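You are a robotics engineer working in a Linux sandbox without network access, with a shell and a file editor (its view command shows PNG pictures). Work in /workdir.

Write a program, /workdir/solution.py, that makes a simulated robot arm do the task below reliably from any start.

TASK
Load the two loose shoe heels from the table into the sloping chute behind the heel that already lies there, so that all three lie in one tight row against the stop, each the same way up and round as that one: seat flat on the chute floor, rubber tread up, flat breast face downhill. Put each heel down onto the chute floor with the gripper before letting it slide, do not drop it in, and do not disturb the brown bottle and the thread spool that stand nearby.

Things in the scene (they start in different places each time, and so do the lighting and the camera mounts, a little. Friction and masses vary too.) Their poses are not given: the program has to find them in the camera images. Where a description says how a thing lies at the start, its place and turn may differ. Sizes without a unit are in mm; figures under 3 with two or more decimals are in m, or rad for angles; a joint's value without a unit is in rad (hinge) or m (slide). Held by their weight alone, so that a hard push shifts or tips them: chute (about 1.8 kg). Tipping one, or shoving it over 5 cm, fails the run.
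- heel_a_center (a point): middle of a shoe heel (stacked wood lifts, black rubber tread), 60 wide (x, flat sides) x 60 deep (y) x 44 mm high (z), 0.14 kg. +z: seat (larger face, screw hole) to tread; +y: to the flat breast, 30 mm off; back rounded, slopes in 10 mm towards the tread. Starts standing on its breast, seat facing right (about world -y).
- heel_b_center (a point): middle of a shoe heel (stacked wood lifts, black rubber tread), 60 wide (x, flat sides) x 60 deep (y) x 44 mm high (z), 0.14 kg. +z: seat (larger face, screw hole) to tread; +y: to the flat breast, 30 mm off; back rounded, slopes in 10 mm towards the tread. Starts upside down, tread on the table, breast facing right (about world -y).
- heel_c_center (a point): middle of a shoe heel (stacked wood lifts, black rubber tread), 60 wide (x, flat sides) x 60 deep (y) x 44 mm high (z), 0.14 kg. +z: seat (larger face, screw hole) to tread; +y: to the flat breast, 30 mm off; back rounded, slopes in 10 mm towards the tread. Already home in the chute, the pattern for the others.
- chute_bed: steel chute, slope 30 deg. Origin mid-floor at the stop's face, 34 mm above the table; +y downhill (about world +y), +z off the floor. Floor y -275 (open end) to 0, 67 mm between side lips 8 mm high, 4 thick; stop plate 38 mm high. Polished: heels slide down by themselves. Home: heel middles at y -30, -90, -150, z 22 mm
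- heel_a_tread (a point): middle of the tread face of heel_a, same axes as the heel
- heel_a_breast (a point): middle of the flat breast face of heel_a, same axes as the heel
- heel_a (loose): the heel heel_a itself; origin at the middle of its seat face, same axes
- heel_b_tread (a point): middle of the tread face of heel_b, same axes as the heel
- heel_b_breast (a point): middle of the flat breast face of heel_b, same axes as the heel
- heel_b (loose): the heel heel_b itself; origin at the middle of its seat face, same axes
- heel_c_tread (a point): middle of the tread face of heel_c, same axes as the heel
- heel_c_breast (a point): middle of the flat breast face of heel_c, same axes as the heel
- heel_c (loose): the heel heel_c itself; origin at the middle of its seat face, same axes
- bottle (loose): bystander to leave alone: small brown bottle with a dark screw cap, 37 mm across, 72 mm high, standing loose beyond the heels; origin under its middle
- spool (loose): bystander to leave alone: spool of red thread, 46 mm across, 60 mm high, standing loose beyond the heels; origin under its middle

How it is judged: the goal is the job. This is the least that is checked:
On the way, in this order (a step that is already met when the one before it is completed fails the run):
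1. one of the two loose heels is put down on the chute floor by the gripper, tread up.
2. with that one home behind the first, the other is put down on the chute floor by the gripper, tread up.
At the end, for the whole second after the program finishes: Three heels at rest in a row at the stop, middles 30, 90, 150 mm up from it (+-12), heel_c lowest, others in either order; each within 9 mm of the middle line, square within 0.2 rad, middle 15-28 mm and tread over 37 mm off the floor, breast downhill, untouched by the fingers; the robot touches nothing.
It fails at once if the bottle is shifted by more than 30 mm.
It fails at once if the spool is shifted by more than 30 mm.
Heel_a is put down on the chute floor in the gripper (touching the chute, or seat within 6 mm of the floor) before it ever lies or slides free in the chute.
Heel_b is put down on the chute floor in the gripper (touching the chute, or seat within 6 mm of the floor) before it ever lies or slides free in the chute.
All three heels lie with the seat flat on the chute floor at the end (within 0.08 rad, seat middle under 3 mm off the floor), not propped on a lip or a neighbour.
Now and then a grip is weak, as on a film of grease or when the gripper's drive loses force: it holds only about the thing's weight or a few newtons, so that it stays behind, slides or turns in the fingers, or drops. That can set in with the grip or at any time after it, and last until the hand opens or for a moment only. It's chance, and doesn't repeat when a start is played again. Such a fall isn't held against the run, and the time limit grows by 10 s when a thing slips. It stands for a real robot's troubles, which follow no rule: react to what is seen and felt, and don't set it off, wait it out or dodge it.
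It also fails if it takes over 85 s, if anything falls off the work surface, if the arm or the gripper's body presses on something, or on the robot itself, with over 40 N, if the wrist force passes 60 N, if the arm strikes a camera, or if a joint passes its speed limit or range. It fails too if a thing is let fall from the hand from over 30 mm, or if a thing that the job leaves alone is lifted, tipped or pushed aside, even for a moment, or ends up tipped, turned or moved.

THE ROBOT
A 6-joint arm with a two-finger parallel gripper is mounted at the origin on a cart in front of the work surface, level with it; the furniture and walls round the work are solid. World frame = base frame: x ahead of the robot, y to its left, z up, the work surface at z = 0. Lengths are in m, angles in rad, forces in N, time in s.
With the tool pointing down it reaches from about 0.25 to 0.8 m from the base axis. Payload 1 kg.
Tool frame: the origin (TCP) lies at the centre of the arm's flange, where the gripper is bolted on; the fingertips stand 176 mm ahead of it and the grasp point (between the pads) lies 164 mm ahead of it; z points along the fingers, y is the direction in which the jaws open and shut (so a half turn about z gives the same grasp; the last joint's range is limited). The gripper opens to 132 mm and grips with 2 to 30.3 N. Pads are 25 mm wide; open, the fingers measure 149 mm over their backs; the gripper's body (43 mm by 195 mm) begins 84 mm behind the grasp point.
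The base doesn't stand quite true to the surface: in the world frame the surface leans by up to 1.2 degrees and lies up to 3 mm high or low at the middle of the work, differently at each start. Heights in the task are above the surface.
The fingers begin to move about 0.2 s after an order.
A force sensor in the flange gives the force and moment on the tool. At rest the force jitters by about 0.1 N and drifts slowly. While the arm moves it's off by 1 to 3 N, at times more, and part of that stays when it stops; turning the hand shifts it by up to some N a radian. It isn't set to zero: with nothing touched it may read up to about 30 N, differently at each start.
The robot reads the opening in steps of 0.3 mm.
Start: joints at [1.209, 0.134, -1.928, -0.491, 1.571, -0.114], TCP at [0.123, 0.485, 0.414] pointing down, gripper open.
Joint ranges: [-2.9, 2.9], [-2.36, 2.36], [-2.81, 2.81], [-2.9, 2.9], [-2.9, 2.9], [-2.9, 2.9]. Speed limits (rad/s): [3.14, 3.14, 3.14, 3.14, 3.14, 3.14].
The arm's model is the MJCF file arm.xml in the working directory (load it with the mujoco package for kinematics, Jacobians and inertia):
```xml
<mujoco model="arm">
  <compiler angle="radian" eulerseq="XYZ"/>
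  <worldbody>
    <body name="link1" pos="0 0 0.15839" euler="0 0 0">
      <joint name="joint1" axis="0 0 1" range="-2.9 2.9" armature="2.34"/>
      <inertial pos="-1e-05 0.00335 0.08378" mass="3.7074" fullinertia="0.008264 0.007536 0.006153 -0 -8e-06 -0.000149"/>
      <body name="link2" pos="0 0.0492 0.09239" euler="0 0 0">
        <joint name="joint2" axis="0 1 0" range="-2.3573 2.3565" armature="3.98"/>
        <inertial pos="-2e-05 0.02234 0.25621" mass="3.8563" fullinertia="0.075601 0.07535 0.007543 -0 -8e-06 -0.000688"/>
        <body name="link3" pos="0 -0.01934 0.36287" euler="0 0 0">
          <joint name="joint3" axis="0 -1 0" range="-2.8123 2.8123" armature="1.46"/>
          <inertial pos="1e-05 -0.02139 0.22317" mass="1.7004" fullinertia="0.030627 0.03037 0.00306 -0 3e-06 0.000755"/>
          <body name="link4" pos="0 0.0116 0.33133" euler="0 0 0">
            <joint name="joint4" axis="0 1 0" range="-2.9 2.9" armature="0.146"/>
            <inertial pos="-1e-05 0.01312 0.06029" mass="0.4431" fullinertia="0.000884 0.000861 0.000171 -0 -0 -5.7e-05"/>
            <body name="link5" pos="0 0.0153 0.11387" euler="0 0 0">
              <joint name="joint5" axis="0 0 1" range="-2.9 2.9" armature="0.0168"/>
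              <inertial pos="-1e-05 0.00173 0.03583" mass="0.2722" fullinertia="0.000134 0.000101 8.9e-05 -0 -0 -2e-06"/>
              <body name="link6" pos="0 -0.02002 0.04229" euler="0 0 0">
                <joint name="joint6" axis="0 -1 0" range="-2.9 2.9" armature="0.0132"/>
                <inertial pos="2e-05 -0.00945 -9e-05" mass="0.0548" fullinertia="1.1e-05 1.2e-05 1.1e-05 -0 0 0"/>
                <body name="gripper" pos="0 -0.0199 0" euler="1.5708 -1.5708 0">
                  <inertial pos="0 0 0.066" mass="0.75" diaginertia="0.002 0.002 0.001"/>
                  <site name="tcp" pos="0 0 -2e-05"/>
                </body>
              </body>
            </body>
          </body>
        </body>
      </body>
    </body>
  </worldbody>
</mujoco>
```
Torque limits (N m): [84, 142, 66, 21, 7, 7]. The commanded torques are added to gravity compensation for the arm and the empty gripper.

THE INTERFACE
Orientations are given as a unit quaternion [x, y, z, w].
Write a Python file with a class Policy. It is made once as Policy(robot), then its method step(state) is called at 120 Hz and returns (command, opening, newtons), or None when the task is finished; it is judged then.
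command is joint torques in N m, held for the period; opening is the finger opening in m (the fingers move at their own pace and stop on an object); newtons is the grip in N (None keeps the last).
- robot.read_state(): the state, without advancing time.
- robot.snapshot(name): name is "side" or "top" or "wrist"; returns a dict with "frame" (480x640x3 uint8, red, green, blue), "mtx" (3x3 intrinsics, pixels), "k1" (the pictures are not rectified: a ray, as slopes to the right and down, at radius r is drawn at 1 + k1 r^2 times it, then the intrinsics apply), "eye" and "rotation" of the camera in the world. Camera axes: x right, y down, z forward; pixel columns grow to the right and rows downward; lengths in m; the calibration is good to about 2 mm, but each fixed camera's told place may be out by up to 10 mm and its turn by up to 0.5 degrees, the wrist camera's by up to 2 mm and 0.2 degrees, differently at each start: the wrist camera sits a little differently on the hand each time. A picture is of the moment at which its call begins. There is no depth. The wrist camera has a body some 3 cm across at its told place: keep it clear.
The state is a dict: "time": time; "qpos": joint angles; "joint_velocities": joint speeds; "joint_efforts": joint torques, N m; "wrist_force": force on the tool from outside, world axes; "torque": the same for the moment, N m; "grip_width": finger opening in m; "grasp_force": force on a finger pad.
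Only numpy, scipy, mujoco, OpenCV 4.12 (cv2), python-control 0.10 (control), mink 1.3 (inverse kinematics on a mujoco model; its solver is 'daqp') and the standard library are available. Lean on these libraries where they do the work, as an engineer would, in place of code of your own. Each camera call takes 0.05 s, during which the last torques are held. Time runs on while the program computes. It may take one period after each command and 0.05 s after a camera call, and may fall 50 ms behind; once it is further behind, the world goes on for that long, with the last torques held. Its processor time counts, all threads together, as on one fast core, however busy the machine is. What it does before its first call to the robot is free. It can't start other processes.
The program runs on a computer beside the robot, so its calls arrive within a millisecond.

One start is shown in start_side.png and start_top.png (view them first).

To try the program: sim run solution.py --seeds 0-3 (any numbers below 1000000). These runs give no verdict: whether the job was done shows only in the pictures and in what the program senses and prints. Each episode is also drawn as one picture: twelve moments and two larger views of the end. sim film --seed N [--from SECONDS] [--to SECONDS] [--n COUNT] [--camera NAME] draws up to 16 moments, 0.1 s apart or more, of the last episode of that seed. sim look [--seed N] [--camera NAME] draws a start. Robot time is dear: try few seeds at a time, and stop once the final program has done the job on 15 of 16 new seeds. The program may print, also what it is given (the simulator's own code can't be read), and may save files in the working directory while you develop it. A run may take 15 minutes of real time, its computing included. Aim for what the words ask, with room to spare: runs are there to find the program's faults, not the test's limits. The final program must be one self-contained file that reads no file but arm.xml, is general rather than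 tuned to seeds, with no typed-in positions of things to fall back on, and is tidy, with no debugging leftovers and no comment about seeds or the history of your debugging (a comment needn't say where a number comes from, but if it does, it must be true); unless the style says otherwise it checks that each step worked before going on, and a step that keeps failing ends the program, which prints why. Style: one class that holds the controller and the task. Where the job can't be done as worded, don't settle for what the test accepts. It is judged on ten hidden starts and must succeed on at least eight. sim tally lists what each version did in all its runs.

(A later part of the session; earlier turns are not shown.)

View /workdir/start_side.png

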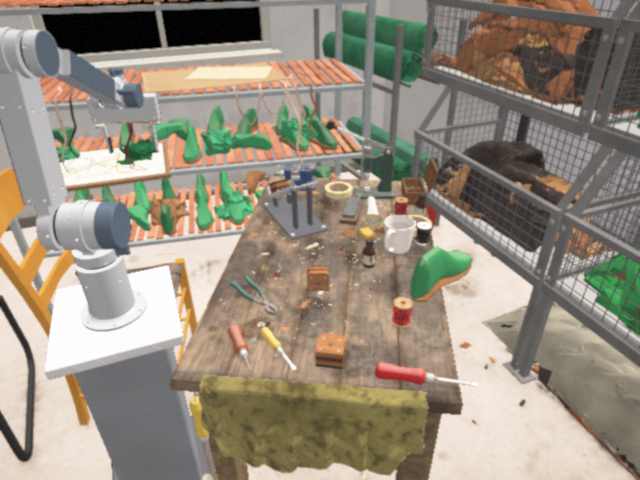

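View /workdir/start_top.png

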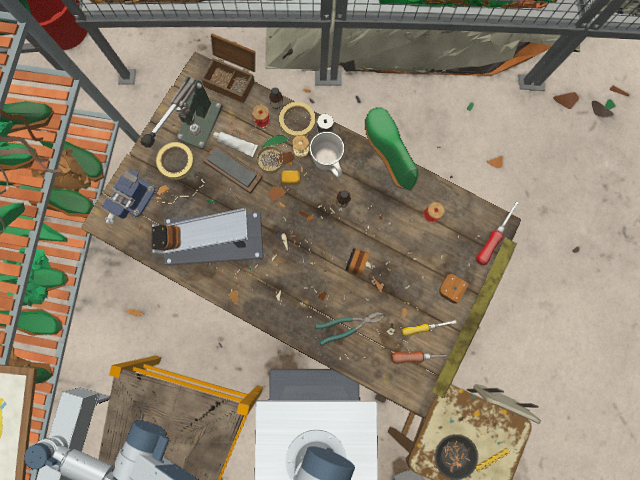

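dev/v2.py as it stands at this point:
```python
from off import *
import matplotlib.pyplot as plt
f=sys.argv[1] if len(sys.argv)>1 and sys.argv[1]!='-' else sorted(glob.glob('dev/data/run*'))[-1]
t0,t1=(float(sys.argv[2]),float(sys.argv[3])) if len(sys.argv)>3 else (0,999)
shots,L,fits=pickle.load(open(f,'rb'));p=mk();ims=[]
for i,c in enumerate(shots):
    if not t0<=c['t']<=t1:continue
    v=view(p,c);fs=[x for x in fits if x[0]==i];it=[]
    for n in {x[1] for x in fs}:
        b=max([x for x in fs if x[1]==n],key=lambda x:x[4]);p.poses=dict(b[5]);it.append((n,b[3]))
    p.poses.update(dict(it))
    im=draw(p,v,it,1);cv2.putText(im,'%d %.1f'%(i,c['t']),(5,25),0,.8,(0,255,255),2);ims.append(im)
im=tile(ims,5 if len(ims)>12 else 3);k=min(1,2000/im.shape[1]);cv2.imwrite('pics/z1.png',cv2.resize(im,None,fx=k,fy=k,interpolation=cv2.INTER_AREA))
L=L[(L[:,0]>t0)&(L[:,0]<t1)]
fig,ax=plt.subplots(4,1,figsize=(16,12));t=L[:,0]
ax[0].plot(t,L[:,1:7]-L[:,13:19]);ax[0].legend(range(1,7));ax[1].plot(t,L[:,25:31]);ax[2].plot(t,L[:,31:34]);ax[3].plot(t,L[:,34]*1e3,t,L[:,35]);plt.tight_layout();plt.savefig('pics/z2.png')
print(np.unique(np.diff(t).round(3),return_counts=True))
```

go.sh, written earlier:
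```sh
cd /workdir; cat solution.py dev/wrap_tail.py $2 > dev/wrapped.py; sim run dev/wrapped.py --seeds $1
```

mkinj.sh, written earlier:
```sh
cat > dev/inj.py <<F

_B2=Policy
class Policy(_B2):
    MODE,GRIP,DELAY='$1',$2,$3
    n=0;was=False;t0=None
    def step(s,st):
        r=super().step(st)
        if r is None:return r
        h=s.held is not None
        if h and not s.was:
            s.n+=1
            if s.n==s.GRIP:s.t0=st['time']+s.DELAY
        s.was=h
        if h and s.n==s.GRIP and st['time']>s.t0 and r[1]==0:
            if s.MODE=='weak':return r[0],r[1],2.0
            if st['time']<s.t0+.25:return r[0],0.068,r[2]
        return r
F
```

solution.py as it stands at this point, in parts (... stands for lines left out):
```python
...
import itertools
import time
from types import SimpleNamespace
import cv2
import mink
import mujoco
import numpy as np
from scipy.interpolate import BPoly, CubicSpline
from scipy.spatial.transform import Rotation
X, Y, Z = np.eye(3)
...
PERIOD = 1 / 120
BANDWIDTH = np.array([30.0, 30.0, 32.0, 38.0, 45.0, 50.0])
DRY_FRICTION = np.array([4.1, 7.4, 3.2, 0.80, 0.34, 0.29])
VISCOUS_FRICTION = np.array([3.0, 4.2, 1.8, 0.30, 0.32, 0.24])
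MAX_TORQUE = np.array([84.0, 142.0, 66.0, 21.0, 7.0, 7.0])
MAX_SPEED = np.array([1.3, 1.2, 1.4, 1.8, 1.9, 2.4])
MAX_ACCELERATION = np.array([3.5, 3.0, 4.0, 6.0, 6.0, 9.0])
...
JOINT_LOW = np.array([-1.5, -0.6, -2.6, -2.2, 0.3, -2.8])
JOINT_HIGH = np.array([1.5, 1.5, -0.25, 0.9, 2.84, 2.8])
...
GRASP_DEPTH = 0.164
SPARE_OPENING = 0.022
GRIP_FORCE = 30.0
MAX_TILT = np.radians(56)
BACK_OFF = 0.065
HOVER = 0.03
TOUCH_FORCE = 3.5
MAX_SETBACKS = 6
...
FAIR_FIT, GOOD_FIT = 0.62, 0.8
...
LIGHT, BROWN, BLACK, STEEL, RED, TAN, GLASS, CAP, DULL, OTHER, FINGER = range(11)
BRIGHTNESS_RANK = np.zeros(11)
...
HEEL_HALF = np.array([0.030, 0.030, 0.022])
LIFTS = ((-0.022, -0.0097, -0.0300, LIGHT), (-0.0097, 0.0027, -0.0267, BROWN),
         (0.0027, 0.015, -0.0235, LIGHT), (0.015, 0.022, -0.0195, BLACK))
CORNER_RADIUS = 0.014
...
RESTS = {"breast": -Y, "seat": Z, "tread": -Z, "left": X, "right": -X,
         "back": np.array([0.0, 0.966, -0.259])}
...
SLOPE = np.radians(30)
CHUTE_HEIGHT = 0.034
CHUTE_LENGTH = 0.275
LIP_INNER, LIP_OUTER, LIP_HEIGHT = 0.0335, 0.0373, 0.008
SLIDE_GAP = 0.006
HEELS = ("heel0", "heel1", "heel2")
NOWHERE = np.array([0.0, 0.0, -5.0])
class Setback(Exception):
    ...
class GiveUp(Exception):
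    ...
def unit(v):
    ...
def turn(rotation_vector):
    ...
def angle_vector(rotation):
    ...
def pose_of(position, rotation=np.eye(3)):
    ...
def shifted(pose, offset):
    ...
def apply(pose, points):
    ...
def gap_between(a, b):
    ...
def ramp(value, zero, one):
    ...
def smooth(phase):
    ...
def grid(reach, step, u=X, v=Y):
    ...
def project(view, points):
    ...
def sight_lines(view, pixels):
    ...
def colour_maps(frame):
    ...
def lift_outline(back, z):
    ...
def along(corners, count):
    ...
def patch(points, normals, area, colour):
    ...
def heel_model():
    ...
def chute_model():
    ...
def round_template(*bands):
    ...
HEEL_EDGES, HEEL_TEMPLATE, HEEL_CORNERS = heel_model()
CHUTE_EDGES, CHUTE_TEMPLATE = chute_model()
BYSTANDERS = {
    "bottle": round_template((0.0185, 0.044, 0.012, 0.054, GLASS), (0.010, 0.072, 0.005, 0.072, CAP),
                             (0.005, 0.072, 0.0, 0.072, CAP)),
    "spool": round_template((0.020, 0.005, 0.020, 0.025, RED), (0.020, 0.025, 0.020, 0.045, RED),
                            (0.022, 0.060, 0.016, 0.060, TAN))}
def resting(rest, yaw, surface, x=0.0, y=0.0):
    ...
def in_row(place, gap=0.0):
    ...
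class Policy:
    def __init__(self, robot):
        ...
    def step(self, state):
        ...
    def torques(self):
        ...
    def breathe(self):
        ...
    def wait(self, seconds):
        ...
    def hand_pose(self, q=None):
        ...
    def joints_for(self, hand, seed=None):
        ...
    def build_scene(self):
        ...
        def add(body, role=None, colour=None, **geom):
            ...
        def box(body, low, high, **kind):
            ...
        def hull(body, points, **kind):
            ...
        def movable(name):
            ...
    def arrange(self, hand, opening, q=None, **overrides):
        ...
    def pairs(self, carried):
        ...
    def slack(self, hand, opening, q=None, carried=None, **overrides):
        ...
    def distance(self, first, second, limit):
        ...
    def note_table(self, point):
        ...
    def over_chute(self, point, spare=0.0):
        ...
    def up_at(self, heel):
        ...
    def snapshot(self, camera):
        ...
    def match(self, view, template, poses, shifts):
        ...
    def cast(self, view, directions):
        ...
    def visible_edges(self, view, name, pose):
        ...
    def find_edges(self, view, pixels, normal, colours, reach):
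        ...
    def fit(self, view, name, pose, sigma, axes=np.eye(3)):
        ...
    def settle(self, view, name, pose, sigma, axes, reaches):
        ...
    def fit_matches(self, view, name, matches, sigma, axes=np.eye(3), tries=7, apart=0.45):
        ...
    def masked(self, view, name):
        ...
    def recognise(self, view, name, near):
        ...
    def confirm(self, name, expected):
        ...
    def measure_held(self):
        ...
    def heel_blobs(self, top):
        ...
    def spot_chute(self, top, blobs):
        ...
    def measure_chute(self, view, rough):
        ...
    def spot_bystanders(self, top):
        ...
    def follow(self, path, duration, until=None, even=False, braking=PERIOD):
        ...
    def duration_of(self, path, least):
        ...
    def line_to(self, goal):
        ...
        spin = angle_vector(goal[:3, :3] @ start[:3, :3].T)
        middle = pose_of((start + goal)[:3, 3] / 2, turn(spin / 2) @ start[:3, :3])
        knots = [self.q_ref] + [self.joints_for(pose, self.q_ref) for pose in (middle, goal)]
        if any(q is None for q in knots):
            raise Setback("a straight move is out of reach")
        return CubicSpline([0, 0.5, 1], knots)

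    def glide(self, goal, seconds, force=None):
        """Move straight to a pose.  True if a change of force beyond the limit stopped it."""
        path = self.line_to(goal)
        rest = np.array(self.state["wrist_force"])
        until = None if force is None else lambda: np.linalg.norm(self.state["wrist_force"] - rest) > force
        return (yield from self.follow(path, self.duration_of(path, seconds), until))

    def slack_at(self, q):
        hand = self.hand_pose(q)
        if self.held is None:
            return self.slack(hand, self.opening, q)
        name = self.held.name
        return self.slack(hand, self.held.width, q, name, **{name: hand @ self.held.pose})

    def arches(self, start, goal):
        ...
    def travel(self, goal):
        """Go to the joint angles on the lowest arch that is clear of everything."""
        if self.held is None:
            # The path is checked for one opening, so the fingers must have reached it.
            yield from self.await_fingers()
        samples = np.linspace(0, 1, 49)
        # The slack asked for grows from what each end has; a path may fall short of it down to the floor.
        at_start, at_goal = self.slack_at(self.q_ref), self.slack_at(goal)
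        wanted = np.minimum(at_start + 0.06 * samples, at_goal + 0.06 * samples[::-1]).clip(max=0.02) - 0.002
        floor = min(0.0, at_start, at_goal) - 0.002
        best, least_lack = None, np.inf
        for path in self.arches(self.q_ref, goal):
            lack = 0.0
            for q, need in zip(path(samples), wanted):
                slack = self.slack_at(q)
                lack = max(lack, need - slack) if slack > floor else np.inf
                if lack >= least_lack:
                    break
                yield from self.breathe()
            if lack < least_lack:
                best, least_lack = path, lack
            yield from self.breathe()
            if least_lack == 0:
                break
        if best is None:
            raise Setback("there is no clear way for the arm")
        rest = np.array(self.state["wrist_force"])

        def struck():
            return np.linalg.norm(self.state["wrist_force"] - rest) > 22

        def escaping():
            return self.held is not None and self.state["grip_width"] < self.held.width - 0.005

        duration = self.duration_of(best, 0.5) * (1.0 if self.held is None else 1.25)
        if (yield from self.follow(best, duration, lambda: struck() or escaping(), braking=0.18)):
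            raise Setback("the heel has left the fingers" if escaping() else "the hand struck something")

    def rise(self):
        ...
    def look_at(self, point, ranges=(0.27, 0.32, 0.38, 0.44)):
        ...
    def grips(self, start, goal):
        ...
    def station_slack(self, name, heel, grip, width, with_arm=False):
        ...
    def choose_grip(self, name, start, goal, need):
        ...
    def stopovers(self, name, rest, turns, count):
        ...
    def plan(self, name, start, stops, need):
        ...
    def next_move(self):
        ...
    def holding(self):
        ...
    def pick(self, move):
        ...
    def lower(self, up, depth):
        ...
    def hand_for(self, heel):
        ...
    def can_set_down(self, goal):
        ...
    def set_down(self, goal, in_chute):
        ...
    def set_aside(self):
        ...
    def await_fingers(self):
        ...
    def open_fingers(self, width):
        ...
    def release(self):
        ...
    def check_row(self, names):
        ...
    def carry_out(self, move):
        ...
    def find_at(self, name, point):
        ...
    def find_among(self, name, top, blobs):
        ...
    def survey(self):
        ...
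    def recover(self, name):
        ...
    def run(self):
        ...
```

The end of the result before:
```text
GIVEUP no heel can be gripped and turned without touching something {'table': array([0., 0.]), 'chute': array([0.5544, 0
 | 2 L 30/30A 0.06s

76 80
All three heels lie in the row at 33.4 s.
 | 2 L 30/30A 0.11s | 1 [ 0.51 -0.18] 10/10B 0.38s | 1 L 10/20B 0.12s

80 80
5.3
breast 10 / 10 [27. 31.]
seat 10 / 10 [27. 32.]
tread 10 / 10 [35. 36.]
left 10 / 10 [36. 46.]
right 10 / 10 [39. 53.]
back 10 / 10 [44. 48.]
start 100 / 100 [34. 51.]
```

```bash
cd /workdir; bash dev/mkinj.sh drop 1 1.55; bash dev/go.sh 14-14 dev/inj.py | grep -v "release lat\|chute 0\.\|dev/data"
```

```bash
cd /workdir; awk 'length>120{print FILENAME": "FNR": "length}' solution.py; sed -n '/# -* planning/,$p' solution.py
```

```text
seed 14: ran (75.74 s)
  peaks (forces smoothed over 0.04 s; joint_speed as a share of its limit): {'wrist_N': 2.99, 'joint_speed': 0.76}
  printed:
      5.3 recog heel1 (array([ 0.4461, -0.2272,  0.0298]), array([ 0., -1.,  0.])) [0.94]
      7.3 recog heel2 (array([ 0.4769, -0.0534,  0.0212]), array([ 0.,  0., -1.])) [1.0, 0.65]
      7.4 MOVE heel1 L 30/30A
      8.7 confirm 0.97 [-0.1 -0.6  0.1] 0.018
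    Setback at 12.3 s: the heel has left the fingers
     20.5 recog heel1 (array([ 0.4758, -0.0542,  0.0218]), array([ 0.,  0., -1.])) [0.89, 0.81, 0.79]
     26.0 recog heel2 (array([0.7018, 0.0607, 0.0225]), array([-0.,  0.,  1.])) [0.9]
     27.8 ROW [] [(0.95, [0.1, 0.3, 0.2], 0.021), (0.98, [0.0, 0.0, -0.0], 0.0)]
     27.9 MOVE heel2 L 20/10A
     29.6 confirm 0.77 [-0.5  0.5 -0. ] 0.014
    Setback at 31.8 s: the heel has left the fingers
     35.3 recog heel2 (array([0.702 , 0.0318, 0.0227]), array([-0., -0.,  1.])) [0.94]
     35.4 MOVE heel2 L 30/0A
     37.0 confirm 0.92 [-0.3  0.2  0.2] 0.009
     44.4   lower True 9.9
     46.2 ROW [] [(0.99, [-0.8, -0.3, 0.3], 0.028), (0.93, [-0.5, -0.4, 0.7], 0.032), (0.85, [-0.8, -0.0, -0.0], 0.001)]
     46.4 MOVE heel1 [ 0.5  -0.18] 1/0B
     48.1 confirm 1.0 [-0.2 -0.4  0.2] 0.004
     52.8   lower True 10.6
     53.9 confirm 0.96 [-0.1  0.1  0.3] 0.012
     54.0 MOVE heel1 [ 0.5  -0.18] 46/45B
     55.4 confirm 1.0 [ 0.  -0.1 -0.1] 0.004
     62.5   lower True 10.3
     63.6 confirm 0.94 [-0.3  0.6 -0.1] 0.011
     63.7 MOVE heel1 L 26/35B
     66.1 confirm 0.91 [-0.  -2.1  0.2] 0.015
     72.0   lower True 9.6
     74.4 ROW [] [(0.99, [-0.0, -0.0, 0.3], 0.027), (0.95, [0.4, 1.0, -0.2], 0.02), (0.96, [0.5, -0.2, 1.8], 0.026), (0.65, [0.0, 0.0, 0.0], 0.0)]
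    All three heels lie in the row at 74.4 s.
seed 14 drawn, picture: /workdir/pics/film_41_14.png
1 run
```

```text
solution.py: 623: 121
    # --------------------------------------------------------------- planning

    def grips(self, start, goal):
        """Grips that keep the hand's tilt moderate at both poses: (cost, hand in heel's frame, width)."""
        ups = [pose[:3, :3].T @ self.up_at(pose) for pose in (start, goal)]
        downs = np.array([-start[2, :3], -goal[2, :3]])
        # Each grip's point is off the middle, to keep the fingertips above the table and the lips.
        # The grip across breast and back is a last resort: it has only the lowest lift to bear on.
        across_sides = 0.003 * Y + 0.009 * Z * np.clip(2 * (ups[0] + ups[1])[2], -1, 1)
        found = []
        for jaw, point, penalty in ((X, across_sides, 0), (Z, 0.003 * Y, 0), (Y, -0.002 * Z, 2)):
            if max(abs(up @ jaw) for up in ups) > 0.4:
                continue
            for angle in np.radians(range(0, 360, 5)):
                approach = turn(angle * jaw) @ np.roll(jaw, 1)
                tilts = np.arccos(np.clip(downs @ approach, -1, 1))
                if tilts.max() < MAX_TILT:
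                    for side in (jaw, -jaw):
                        rotation = np.column_stack([np.cross(side, approach), side, approach])
                        grip = pose_of(point - GRASP_DEPTH * approach, rotation)
                        found.append((tilts @ tilts + penalty, grip, 2 * HEEL_HALF @ jaw))
        return found

    def station_slack(self, name, heel, grip, width, with_arm=False):
        """Least slack as the hand comes to a heel's pose and leaves it, empty and laden."""
        hand = heel @ grip
        stations = ((hand, width + SPARE_OPENING),
                    (shifted(hand, -BACK_OFF * hand[:3, 2]), width + SPARE_OPENING),
                    (shifted(hand, HOVER * self.up_at(heel)), width))
        least, q = np.inf, None
        for pose, opening in stations:
            if with_arm:
                q = self.joints_for(pose, q)
                if q is None:
                    return -np.inf
            least = min(least, self.slack(pose, opening, q, **{name: None}))
        return least

    def choose_grip(self, name, start, goal, need):
        """The best grip that takes a heel from start to goal with the needed slack, or None."""
        across = self.hand_pose()[:3, 0]
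        options = []
        for cost, grip, width in self.grips(start, goal):
            slack = self.station_slack(name, start, grip, width)
            if slack > need:
                slack = min(slack, self.station_slack(name, goal, grip, width))
            if slack > need:
                wrist_flip = (start @ grip)[:3, 0] @ across < 0
                options.append((cost + 0.3 * wrist_flip - 40 * slack, grip, width))
            yield from self.breathe()
        for _, grip, width in sorted(options, key=lambda option: option[0]):
            slack = min(self.station_slack(name, pose, grip, width, with_arm=True) for pose in (start, goal))
            yield from self.breathe()
            if slack > need:
                return SimpleNamespace(name=name, goal=goal, grip=grip, width=width)
        return None

    def stopovers(self, name, rest, turns, count):
        """Poses on the table for setting a heel down, the roomiest and most central first."""
        chute = self.poses["chute"]
        taken = [(self.poses[other][:2, 3], 0.10) for other in (*HEELS, *BYSTANDERS)
                 if other != name and other in self.poses]
        taken.append((apply(chute, -CHUTE_LENGTH * Y)[:2], 0.19))
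        room = np.min([np.linalg.norm(self.spots - place, axis=1) - radius for place, radius in taken], axis=0)
        merit = np.minimum(room, 0.06) - 0.2 * np.linalg.norm(self.spots - self.spots.mean(axis=0), axis=1)
        chosen = []
        for index in np.argsort(-merit):
            if room[index] > -0.02 and all(np.linalg.norm(self.spots[index] - spot) > 0.03 for spot in chosen):
                chosen.append(self.spots[index])
        heading = np.arctan2(chute[1, 0], chute[0, 0])
        return [resting(rest, heading + yaw, self.poses["table"], *spot) for spot in chosen[:count] for yaw in turns]

    def plan(self, name, start, stops, need):
        """First move of a way into the chute with this many stops on the table, or None."""
        if stops == 0:
            goal = self.poses["chute"] @ in_row(len(self.row), SLIDE_GAP)
            return (yield from self.choose_grip(name, start, goal, need))
        for rest in ("breast", "seat") if stops == 1 else ("tread", "breast", "left", "right"):
            goals = self.stopovers(name, rest, (0.0, -0.45, 0.45), 6)
            # Whether the heel can be picked up for this turn does not depend on where it goes.
            if not goals or not any(self.station_slack(name, start, grip, width) > need
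                                    for _, grip, width in self.grips(start, goals[0])):
                yield from self.breathe()
                continue
            for goal in goals:
                move = yield from self.choose_grip(name, start, goal, need)
                if move and (yield from self.plan(name, goal, stops - 1, need)):
                    return move
        return None

    def next_move(self):
        """The next move for whichever heel is quickest to load.  One astray in the chute goes first."""
        loose = [name for name in HEELS if name not in self.row]
        astray = [name for name in loose if self.over_chute(self.poses[name][:3, 3])]
        for need, stops in ((0.0, 0), (0.0, 1), (0.0, 2), (-0.003, 0), (-0.003, 1), (-0.003, 2)):
            for name in astray or loose:
                move = yield from self.plan(name, self.poses[name], stops, need)
                if move:
                    move.loads = stops == 0
                    return move
        raise GiveUp("no heel can be gripped and turned without touching something")

    # --------------------------------------------------------------- handling

    def holding(self):
        return self.held is not None and self.state["grip_width"] > self.held.width / 2

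    def pick(self, move):
        """Grip the heel and lift it a little."""
        name = move.name
        self.opening = move.width + SPARE_OPENING
        hand = self.poses[name] @ move.grip
        ready = shifted(hand, -BACK_OFF * hand[:3, 2])
        q = self.joints_for(ready)
        if q is None:
            raise Setback("the heel is out of reach")
        yield from self.travel(q)
        heel = yield from self.confirm(name, self.poses[name])
        hand = heel @ move.grip
        if gap_between(hand, self.hand_pose() @ pose_of(BACK_OFF * Z))[0] > 0.005:
            yield from self.glide(shifted(hand, -BACK_OFF * hand[:3, 2]), 0.35)
        if (yield from self.glide(hand, 0.75, force=12.0)):
            raise Setback("the fingers struck something")

        self.opening = 0.0
        deadline = self.state["time"] + 1.2
        while self.state["grasp_force"] < 0.7 * GRIP_FORCE and self.state["time"] < deadline:
            yield
        yield from self.wait(0.15)
        if abs(self.state["grip_width"] - move.width) > 0.004 or self.state["grasp_force"] < 0.4 * GRIP_FORCE:
            yield from self.open_fingers(move.width)
            raise Setback("the fingers have no firm hold of the heel")
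        hand = self.hand_pose()
        self.held = SimpleNamespace(name=name, pose=np.linalg.inv(hand) @ heel, width=move.width)
        yield from self.measure_held()
        up = self.up_at(heel)
        yield from self.glide(shifted(hand, HOVER * up), 0.5)
        if (yield from self.measure_held()):
            now, before = (np.min(apply(pose, HEEL_CORNERS) @ up) for pose in (self.hand_pose() @ self.held.pose, heel))
            yield from self.lower(up, np.clip(now - before + 0.004, 0.002, HOVER))
            yield from self.open_fingers(move.width)
            raise Setback("the heel slipped as it was lifted")

    def lower(self, up, depth):
        """Move slowly against up until the heel touches something.  True if it does within depth."""
        forces = []
        for _ in range(8):
            forces.append(self.state["wrist_force"])
            yield
        rest = np.mean(forces, axis=0)
        path = self.line_to(shifted(self.hand_pose(self.q_ref), -depth * up))
        return (yield from self.follow(path, depth / 0.015, even=True,
                                       until=lambda: (self.state["wrist_force"] - rest) @ up > TOUCH_FORCE))

    def hand_for(self, heel):
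        return heel @ np.linalg.inv(self.held.pose)

    def can_set_down(self, goal):
        grip = np.linalg.inv(self.held.pose)
        return (-(goal @ grip)[2, 2] > np.cos(MAX_TILT + 0.1)
                and all(self.station_slack(self.held.name, goal, grip, self.held.width, with_arm) > -0.003
                        for with_arm in (False, True)))

    def set_down(self, goal, in_chute):
        """Carry the heel to the goal until it rests there.  False if that cannot be done with this grip."""
        up, aim = self.up_at(goal), goal
        side_steps = [0.003, -0.003]
        for _ in range(5):
            q = self.joints_for(self.hand_for(shifted(aim, HOVER * up)))
            if q is None:
                return False
            yield from self.travel(q)
            slipped = yield from self.measure_held()
            if not self.can_set_down(goal):
                return False
            if slipped:
                continue
            target = aim
            if in_chute:
                # The jaws centre the heel, so its apparent offset is the camera's sideways error.
                # That error is also in the chute's measured pose.
                error = self.held.pose[1, 3] * (self.hand_pose()[:3, 1] - self.chute_view_jaws)
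                target = shifted(aim, goal[:3, 0] * (error @ goal[:3, 0]))
            if not (yield from self.glide(self.hand_for(shifted(target, 0.012 * up)), 0.45, force=10.0)):
                touched = yield from self.lower(up, 0.018)
                slipped = yield from self.measure_held()
                heel = self.hand_pose() @ self.held.pose
                height = (heel - goal)[:3, 3] @ up
                if (touched or height < 0.001) and height < 0.0055 and gap_between(heel, goal)[1] < 0.1:
                    self.poses[self.held.name] = heel
                    return True
            yield from self.glide(shifted(self.hand_pose(), HOVER * up), 0.5)
            if in_chute and not slipped:
                # Stopped short: most likely on a lip, else on the heel in front.
                if not side_steps:
                    return False
                aim = goal @ pose_of([side_steps.pop(0), -0.004, 0])
        return False

    def set_aside(self):
        """Put the heel on the table in any way that its present pose in the hand allows."""
        for _ in range(3):
            yield from self.measure_held()
            goals = (goal for rest in RESTS
                     for goal in self.stopovers(self.held.name, rest, np.radians([0, -30, 30, 90, -90, 180]), 4))
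            for goal in goals:
                yield from self.breathe()
                if self.can_set_down(goal):
                    if (yield from self.set_down(goal, in_chute=False)):
                        yield from self.release()
                        return
                    break
        raise GiveUp("the heel in the hand cannot be put down safely")

    def await_fingers(self):
        deadline = self.state["time"] + 1.0
        while abs(self.state["grip_width"] - self.opening) > 0.004 and self.state["time"] < deadline:
            yield

    def open_fingers(self, width):
        self.opening = width + SPARE_OPENING
        yield from self.await_fingers()
        self.held = None

    def release(self):
        """Let go of the heel and draw the hand back."""
        yield from self.open_fingers(self.held.width)
        yield from self.glide(self.hand_pose(self.q_ref) @ pose_of(-BACK_OFF * Z), 0.6)

    def check_row(self, names):
        """Look at the chute, which a knock may have moved, and at these heels.  Gives those that are not home."""
        chute = self.poses["chute"]
        view = yield from self.look_at(apply(chute, [0, -0.08, 0.03]))
        if view is None:
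            raise GiveUp("the row cannot be looked at")
        seen = {}
        self.poses.update({name: chute @ in_row(place) for place, name in enumerate(names)})
        for name in names:
            seen[name] = yield from self.fit(view, name, self.poses[name],
                                             [0.005, 0.005, 0.003, 0.04, 0.04, 0.1], chute[:3, :3])
        pattern, quality = seen[HEELS[0]]
        if quality > GOOD_FIT:
            start = chute @ pose_of(Y * (np.linalg.inv(chute @ in_row(0)) @ pattern)[1, 3])
            moved, quality = yield from self.fit(view, "chute", start, [0.005, 1e-4, 1e-4, 1e-3, 1e-3, 0.05],
                                                 chute[:3, :3])
            if quality > GOOD_FIT:
                self.poses["chute"], self.chute_view_jaws = moved, view.hand[:3, 1]
        wrong = []
        for place, name in enumerate(names):
            pose, quality = seen[name]
            self.poses[name] = self.poses["chute"] @ in_row(place)
            error = np.linalg.inv(self.poses[name]) @ pose
            spin = angle_vector(error[:3, :3])
            if (quality < FAIR_FIT or np.any(np.abs(error[:3, 3]) > [0.008, 0.008, 0.005])
                    or np.linalg.norm(spin[:2]) > 0.07 or abs(spin[2]) > 0.15):
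                wrong.append(name)
        return wrong

    def carry_out(self, move):
        """One pick and place, with a look at the result."""
        yield from self.pick(move)
        if not (yield from self.set_down(move.goal, move.loads)):
            raise Setback("the heel cannot be put down as it now sits in the hand")
        yield from self.release()
        if not move.loads:
            yield from self.confirm(move.name, self.poses[move.name])
            return
        wrong = yield from self.check_row(self.row + [move.name])
        if move.name in wrong:
            raise Setback("the heel did not slide home")
        self.row.append(move.name)
        if wrong and len(self.row) == len(HEELS):
            raise GiveUp("all heels are loaded, but one lower in the row does not seem to lie right")

    # ------------------------------------------------------------------- task

    def find_at(self, name, point):
        """Look for a heel at a point, and again from aside if two poses fit alike.  True if it is there."""
        view = yield from self.look_at(point)
        fits = [] if view is None else (yield from self.recognise(view, name, point))
        if not fits:
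            return False
        self.poses[name], best = fits[0]
        rivals = [fit for fit in fits if fit[1] > best - 0.12 and gap_between(fit[0], self.poses[name])[1] > 0.4]
        view = (yield from self.look_at(point - 0.08 * X)) if rivals else None
        if view is not None:
            totals = []
            for pose, quality in fits[:1] + rivals:
                again = yield from self.fit(view, name, pose, [0.003] * 3 + [0.03] * 3)
                totals.append((quality + again[1], pose))
            self.poses[name] = max(totals, key=lambda item: item[0])[1]
        return True

    def find_among(self, name, top, blobs):
        """Look at the blobs that no known heel explains, until the heel is found.  Uses them up."""
        known = [project(top, self.poses[other][:3, 3]) for other in HEELS if other in self.poses]
        while blobs:
            blob = blobs.pop(0)
            if any(np.linalg.norm(project(top, blob) - pixel) < 14 for pixel in known):
                continue
            chute, ray = self.poses["chute"], blob - top.eye
            on_floor = top.eye + ray * ((apply(chute, 0.035 * Z) - top.eye) @ chute[:3, 2]) / (ray @ chute[:3, 2])
            if (yield from self.find_at(name, on_floor if self.over_chute(on_floor) else blob)):
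                return
        raise GiveUp("a heel cannot be found within reach")

    def survey(self):
        """Find the chute, the heels and the bystanders, and the free table between them."""
        top = yield from self.snapshot("top")
        view = yield from self.snapshot("wrist")
        self.camera = np.linalg.inv(view.hand) @ pose_of(view.eye, view.rotation)
        self.poses["table"] = np.eye(4)
        blobs = yield from self.heel_blobs(top)
        if not blobs:
            raise GiveUp("the top camera shows no heel")
        rough = yield from self.spot_chute(top, blobs)
        for distance in (0.30, 0.36, 0.42):
            self.poses["chute"] = rough
            view = yield from self.look_at(apply(rough, -0.09 * Y), distance + np.array([0, 0.04, 0.08]))
            if view is not None and (yield from self.measure_chute(view, rough)):
                break
        else:
            raise GiveUp("the chute cannot be measured")
        self.row.append(HEELS[0])
        self.note_table(self.poses["chute"][:3, 3] - CHUTE_HEIGHT * Z)
        for name in HEELS[1:]:
            yield from self.find_among(name, top, blobs)
            heel = self.poses[name]
            self.note_table(heel[:3, 3] - Z * (np.abs(np.round(heel[2, :3])) @ HEEL_HALF))
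        yield from self.spot_bystanders(top)

        corners = [self.poses[name][:2, 3] for name in (*HEELS[1:], *BYSTANDERS)]
        corners.append(apply(self.poses["chute"], -CHUTE_LENGTH * Y)[:2])
        outline = cv2.convexHull(np.array(corners, np.float32))
        self.spots = np.array([spot for spot in np.mean(corners, axis=0) + grid(0.36, 0.02)[:, :2]
                               if cv2.pointPolygonTest(outline, tuple(spot), True) > -0.015])

    def recover(self, name):
        """Free the hand and find the heel again: where it was last if it cannot have gone far, else from above."""
        yield from self.wait(0.3)
        if self.holding():
            yield from self.set_aside()
        last = self.poses.pop(name, None)
        if self.held is not None:
            fell_from = apply(self.hand_pose(), GRASP_DEPTH * Z)
            if last is not None and np.linalg.norm(fell_from - last[:3, 3]) > 2 * HOVER:
                last = None
            yield from self.open_fingers(self.held.width)
        yield from self.rise()
        loose = [other for other in HEELS if other not in self.row]
        if last is not None:
            yield from self.find_at(name, last[:3, 3])
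        if any(other not in self.poses for other in loose):
            yield from self.travel(self.park)
            top = yield from self.snapshot("top")
            blobs = yield from self.heel_blobs(top)
            # A falling heel may have moved the other one.
            for other in loose:
                self.poses.pop(other, None)
            for other in loose:
                yield from self.find_among(other, top, blobs)
            yield from self.check_row(self.row)

    def run(self):
        try:
            yield from self.survey()
        except Setback as reason:
            raise GiveUp(reason) from None
        setbacks, lost = 0, None
        while len(self.row) < len(HEELS):
            try:
                if lost is not None:
                    yield from self.recover(lost)
                move = yield from self.next_move()
                lost = move.name
                yield from self.carry_out(move)
                lost = None
            except Setback as reason:
                print(f"Setback at {self.state['time']:.1f} s: {reason}")
                setbacks += 1
                if setbacks > MAX_SETBACKS:
                    raise GiveUp(f"too many setbacks, the last: {reason}") from None
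        print(f"All three heels lie in the row at {self.state['time']:.1f} s.")
```

```bash
cd /workdir; python dev/v2.py - 29 38
```

View /workdir/pics/z1.png

View /workdir/pics/z2.png

```text
(array([0.008, 0.058]), array([1043,    5]))
```

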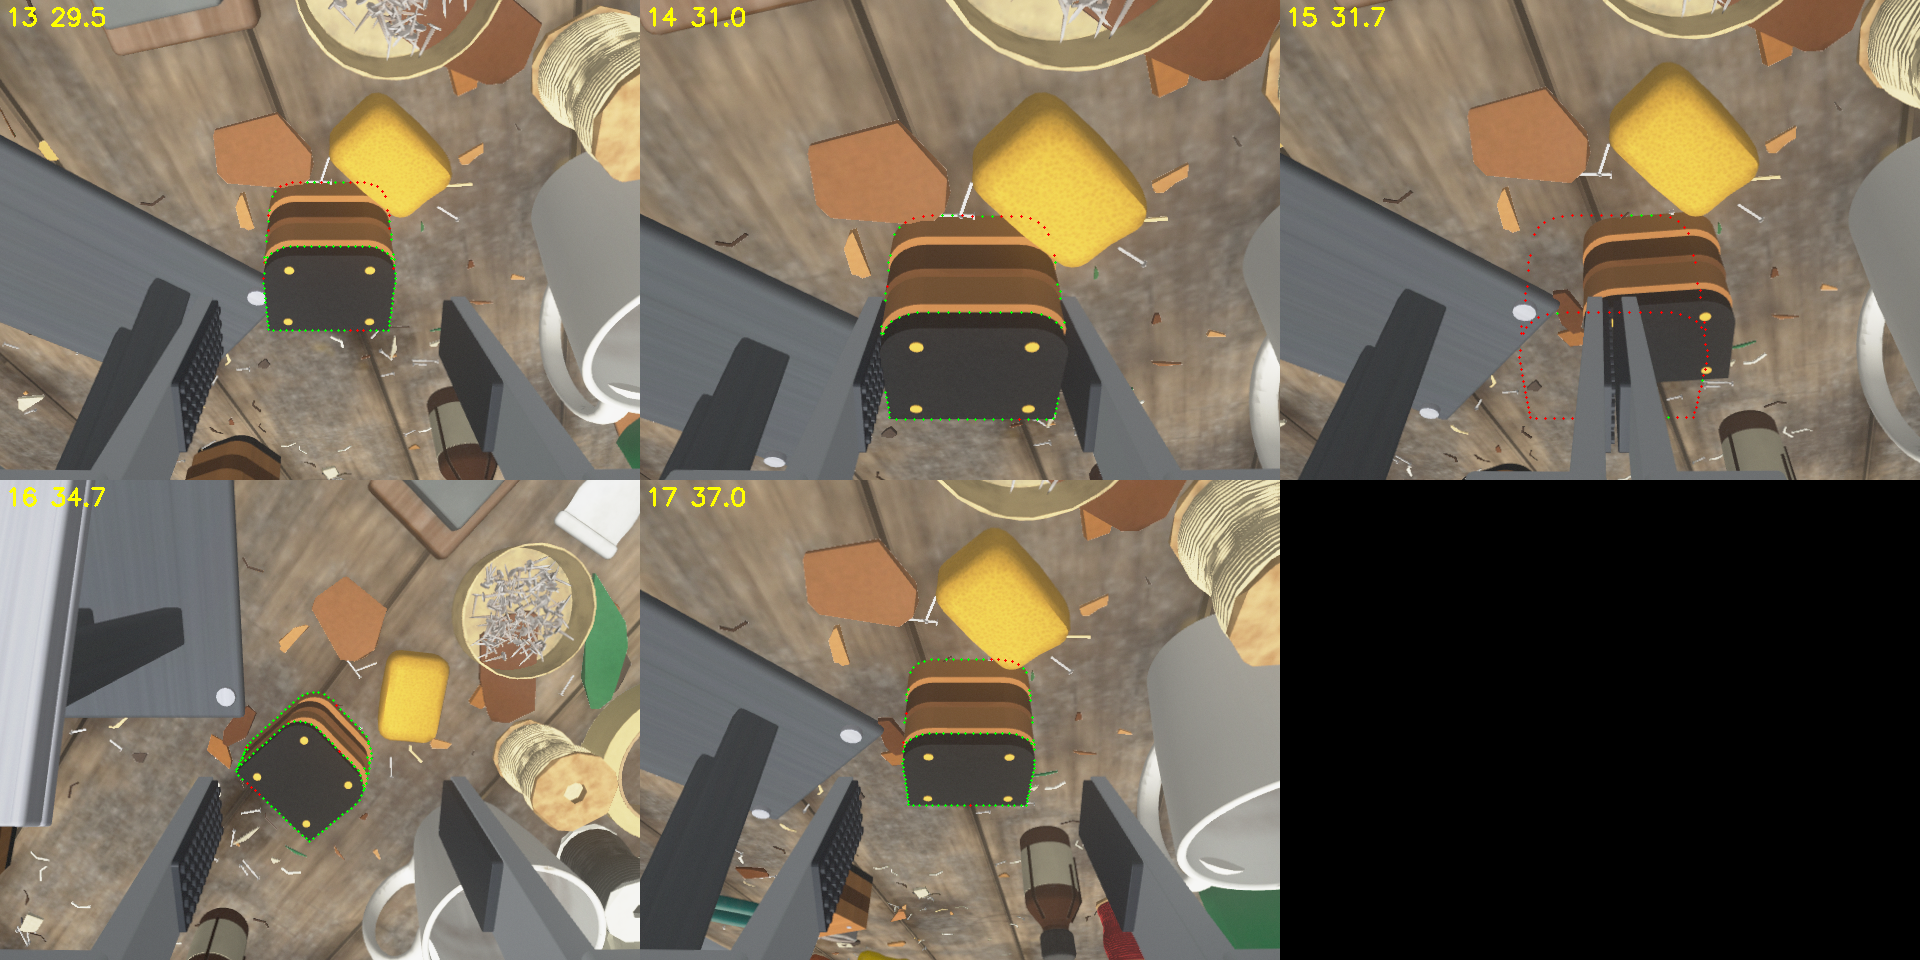

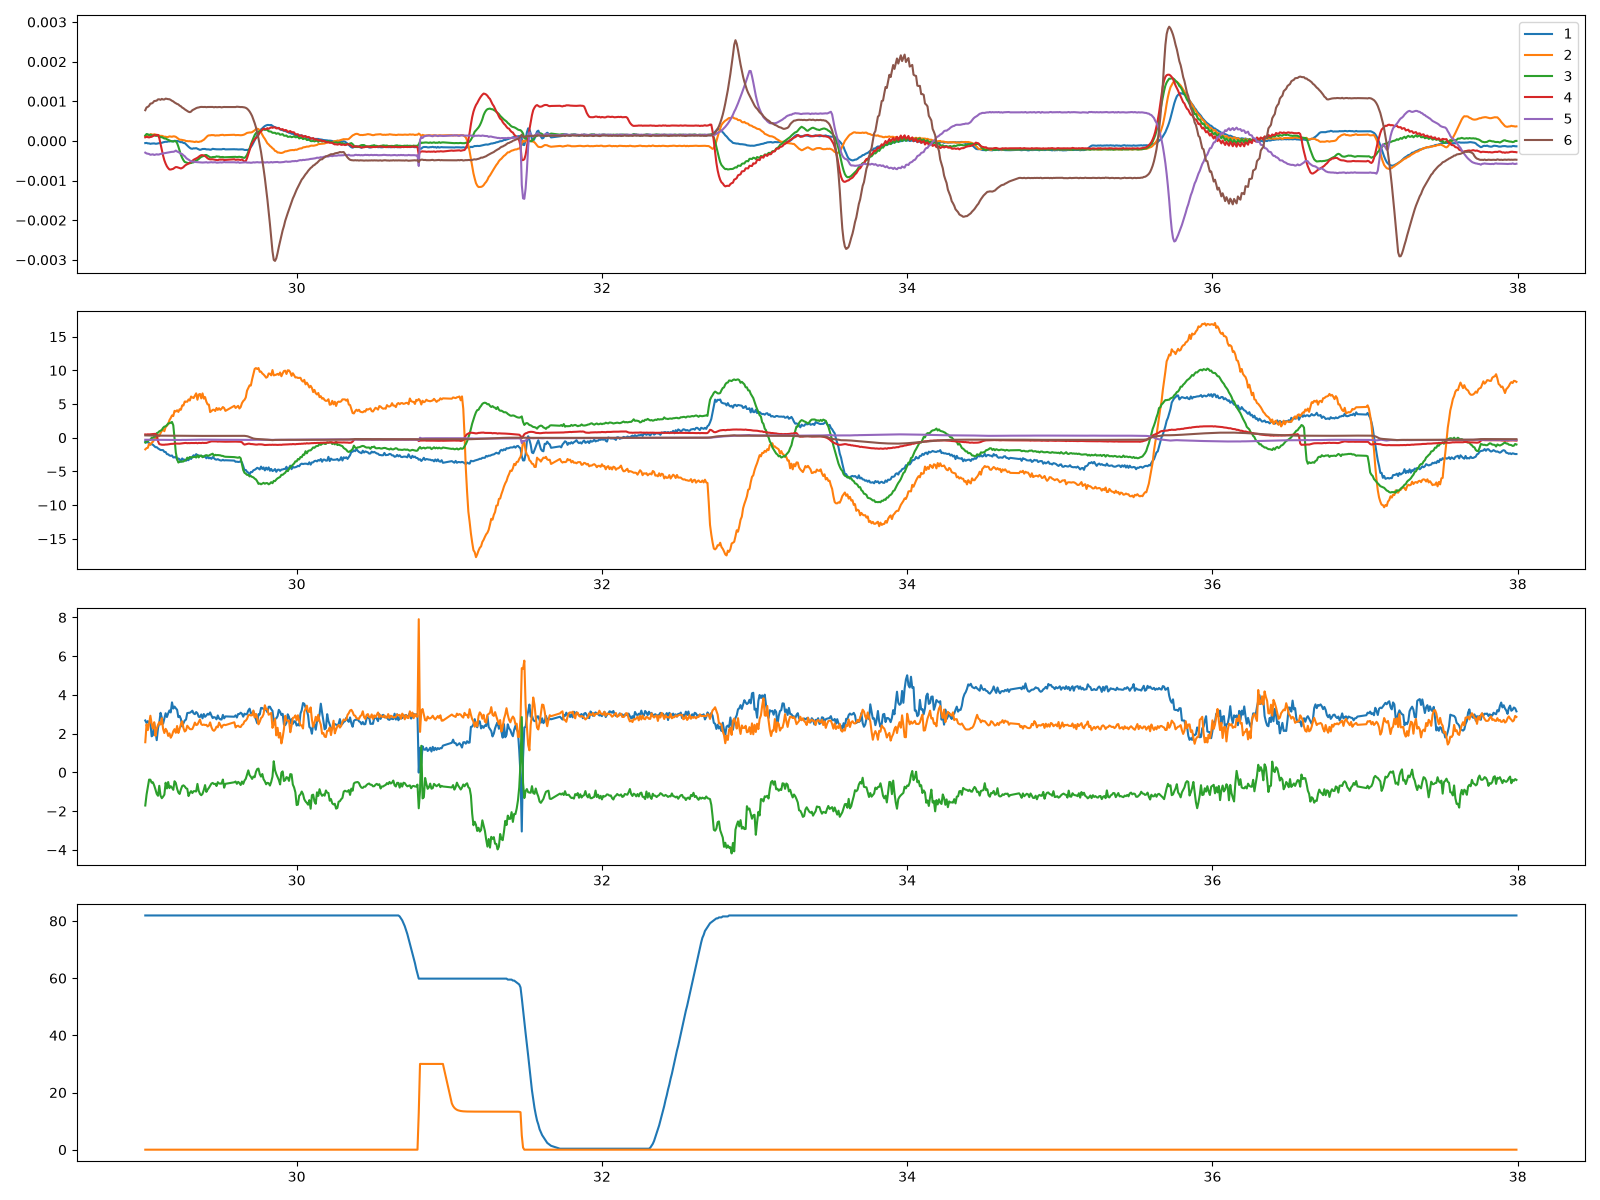

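```bash
cd /workdir; python - <<'E'
exec(open('dev/ed.py').read())
between("    def glide(","    def slack_at(",'''    def glide(self, goal, seconds, until=None):
        """Move straight to a pose.  True if until() stopped it."""
        path = self.line_to(goal)
        return (yield from self.follow(path, self.duration_of(path, seconds), until))

    def force_guard(self, limit):
        """A test for whether the wrist force has changed by more than the limit from now."""
        rest = np.array(self.state["wrist_force"])
        return lambda: np.linalg.norm(self.state["wrist_force"] - rest) > limit

''')
rep("""        rest = np.array(self.state["wrist_force"])

        def struck():
            return np.linalg.norm(self.state["wrist_force"] - rest) > 22
""","""        struck = self.force_guard(22.0)
""")
rep("force=12.0","self.force_guard(12.0)")
rep("""            if not (yield from self.glide(self.hand_for(shifted(target, 0.012 * up)), 0.45, force=10.0)):""",
"""            if not (yield from self.glide(self.hand_for(shifted(target, 0.012 * up)), 0.45, self.force_guard(10.0))):""")
rep("""    def pick(self, move):""","""    def grip_is_weak(self):
        return self.state["grasp_force"] < 0.75 * GRIP_FORCE

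    def pick(self, move):""")
rep("""while self.state["grasp_force"] < 0.7 * GRIP_FORCE and""","while self.grip_is_weak() and")
rep(""" or self.state["grasp_force"] < 0.4 * GRIP_FORCE:"""," or self.grip_is_weak():")
rep("""        yield from self.glide(shifted(hand, HOVER * up), 0.5)
        if (yield from self.measure_held()):
""","""        weakened = yield from self.glide(shifted(hand, HOVER * up), 0.5, self.grip_is_weak)
        slipped = yield from self.measure_held()
        if weakened or slipped:
""")
rep('"the heel slipped as it was lifted"','"the grip gave way as the heel was lifted"')
rep("height < 0.0055","height < 0.005")
rep("""name, self.poses[name] = pose""","") if False else None
save()
E
sed -n 615,625p solution.py | awk '{print length": "$0}' | sort -n | tail -1; python -m pyflakes solution.py 2>&1 | head; sed -n 1,75p solution.py
```

```text
121:                 outline = cv2.convexHull(np.rint(project(view, apply(self.poses[other], HEEL_CORNERS))).astype(np.int32))
"""Load two shoe heels into a sloping chute, behind the one that lies there.

The top camera finds things roughly; the wrist camera measures them by fitting
their edges.  A heel is turned by gripping and releasing it with the hand at
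different tilts, with stops on the table where one grip is not enough.  Every
move is checked against a MuJoCo scene of what has been seen.

The task is a generator that step() advances once per period, so that the servo
keeps running during long computations.  Poses are 4x4 matrices, in m and rad.
"""
import itertools
import time
from types import SimpleNamespace

import cv2
import mink
import mujoco
import numpy as np
from scipy.interpolate import BPoly, CubicSpline
from scipy.spatial.transform import Rotation

X, Y, Z = np.eye(3)

# Servo.
PERIOD = 1 / 120
BANDWIDTH = np.array([30.0, 30.0, 32.0, 38.0, 45.0, 50.0])
DRY_FRICTION = np.array([4.1, 7.4, 3.2, 0.80, 0.34, 0.29])
VISCOUS_FRICTION = np.array([3.0, 4.2, 1.8, 0.30, 0.32, 0.24])
MAX_TORQUE = np.array([84.0, 142.0, 66.0, 21.0, 7.0, 7.0])
MAX_SPEED = np.array([1.3, 1.2, 1.4, 1.8, 1.9, 2.4])
MAX_ACCELERATION = np.array([3.5, 3.0, 4.0, 6.0, 6.0, 9.0])
# Working ranges: elbow up, wrist away from its singularity and from the forearm.
JOINT_LOW = np.array([-1.5, -0.6, -2.6, -2.2, 0.3, -2.8])
JOINT_HIGH = np.array([1.5, 1.5, -0.25, 0.9, 2.84, 2.8])

# Hand.
GRASP_DEPTH = 0.164
SPARE_OPENING = 0.022
GRIP_FORCE = 30.0
MAX_TILT = np.radians(56)
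BACK_OFF = 0.065
HOVER = 0.03
TOUCH_FORCE = 3.5
MAX_SETBACKS = 6

# Share of a thing's edge points that must be found in the picture.
FAIR_FIT, GOOD_FIT = 0.62, 0.8

# Colour classes.
LIGHT, BROWN, BLACK, STEEL, RED, TAN, GLASS, CAP, DULL, OTHER, FINGER = range(11)
BRIGHTNESS_RANK = np.zeros(11)
BRIGHTNESS_RANK[[BLACK, BROWN, DULL]] = -1

# Heel, origin at its middle: each lift's lower z, upper z, y of its back and colour.
HEEL_HALF = np.array([0.030, 0.030, 0.022])
LIFTS = ((-0.022, -0.0097, -0.0300, LIGHT), (-0.0097, 0.0027, -0.0267, BROWN),
         (0.0027, 0.015, -0.0235, LIGHT), (0.015, 0.022, -0.0195, BLACK))
CORNER_RADIUS = 0.014
# The ways a heel can rest: which of its own directions then points up.
RESTS = {"breast": -Y, "seat": Z, "tread": -Z, "left": X, "right": -X,
         "back": np.array([0.0, 0.966, -0.259])}

# Chute, origin mid-floor at the stop's face.
SLOPE = np.radians(30)
CHUTE_HEIGHT = 0.034
CHUTE_LENGTH = 0.275
LIP_INNER, LIP_OUTER, LIP_HEIGHT = 0.0335, 0.0373, 0.008
SLIDE_GAP = 0.006

HEELS = ("heel0", "heel1", "heel2")
NOWHERE = np.array([0.0, 0.0, -5.0])


class Setback(Exception):
    """A step did not work and the heel has to be looked for again."""
```

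```bash
cd /workdir; python - <<'E'
exec(open('dev/ed.py').read())
rep("""                outline = cv2.convexHull(np.rint(project(view, apply(self.poses[other], HEEL_CORNERS))).astype(np.int32))
""","""                corners = project(view, apply(self.poses[other], HEEL_CORNERS))
                outline = cv2.convexHull(np.rint(corners).astype(np.int32))
""")
save()
E
awk 'length>120{print FNR}' solution.py; sim run solution.py --seeds 100-107
```

```text
seed 100: ran (44.93 s)
  peaks (forces smoothed over 0.04 s; joint_speed as a share of its limit): {'wrist_N': 2.46, 'joint_speed': 0.61}
  printed:
    Setback at 11.7 s: the grip gave way as the heel was lifted
    All three heels lie in the row at 43.6 s.
seed 101: ran (37.54 s)
  peaks (forces smoothed over 0.04 s; joint_speed as a share of its limit): {'wrist_N': 2.47, 'joint_speed': 0.57}
  printed:
    All three heels lie in the row at 36.2 s.
seed 102: ran (39.0 s)
  peaks (forces smoothed over 0.04 s; joint_speed as a share of its limit): {'wrist_N': 2.27, 'joint_speed': 0.61}
  printed:
    All three heels lie in the row at 37.7 s.
seed 103: ran (39.13 s)
  peaks (forces smoothed over 0.04 s; joint_speed as a share of its limit): {'wrist_N': 2.43, 'joint_speed': 0.66}
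  printed:
    All three heels lie in the row at 37.8 s.
seed 104: ran (45.48 s)
  peaks (forces smoothed over 0.04 s; joint_speed as a share of its limit): {'wrist_N': 2.62, 'joint_speed': 0.57}
  printed:
    All three heels lie in the row at 44.2 s.
seed 105: ran (36.56 s)
  peaks (forces smoothed over 0.04 s; joint_speed as a share of its limit): {'wrist_N': 2.93, 'joint_speed': 0.57}
  printed:
    All three heels lie in the row at 35.3 s.
seed 106: ran (37.42 s)
  peaks (forces smoothed over 0.04 s; joint_speed as a share of its limit): {'wrist_N': 2.29, 'joint_speed': 0.57}
  printed:
    All three heels lie in the row at 36.1 s.
seed 107: ran (40.25 s)
  peaks (forces smoothed over 0.04 s; joint_speed as a share of its limit): {'wrist_N': 4.08, 'joint_speed': 0.76}
  printed:
    All three heels lie in the row at 39.0 s.
seed 100 drawn, picture: /workdir/pics/film_49_100.png
seed 101 drawn, picture: /workdir/pics/film_49_101.png
seed 102 drawn, picture: /workdir/pics/film_49_102.png
seed 103 drawn, picture: /workdir/pics/film_49_103.png
seed 104 drawn, picture: /workdir/pics/film_49_104.png
seed 105 drawn, picture: /workdir/pics/film_49_105.png
seed 106 drawn, picture: /workdir/pics/film_49_106.png
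seed 107 drawn, picture: /workdir/pics/film_49_107.png
8 run
```

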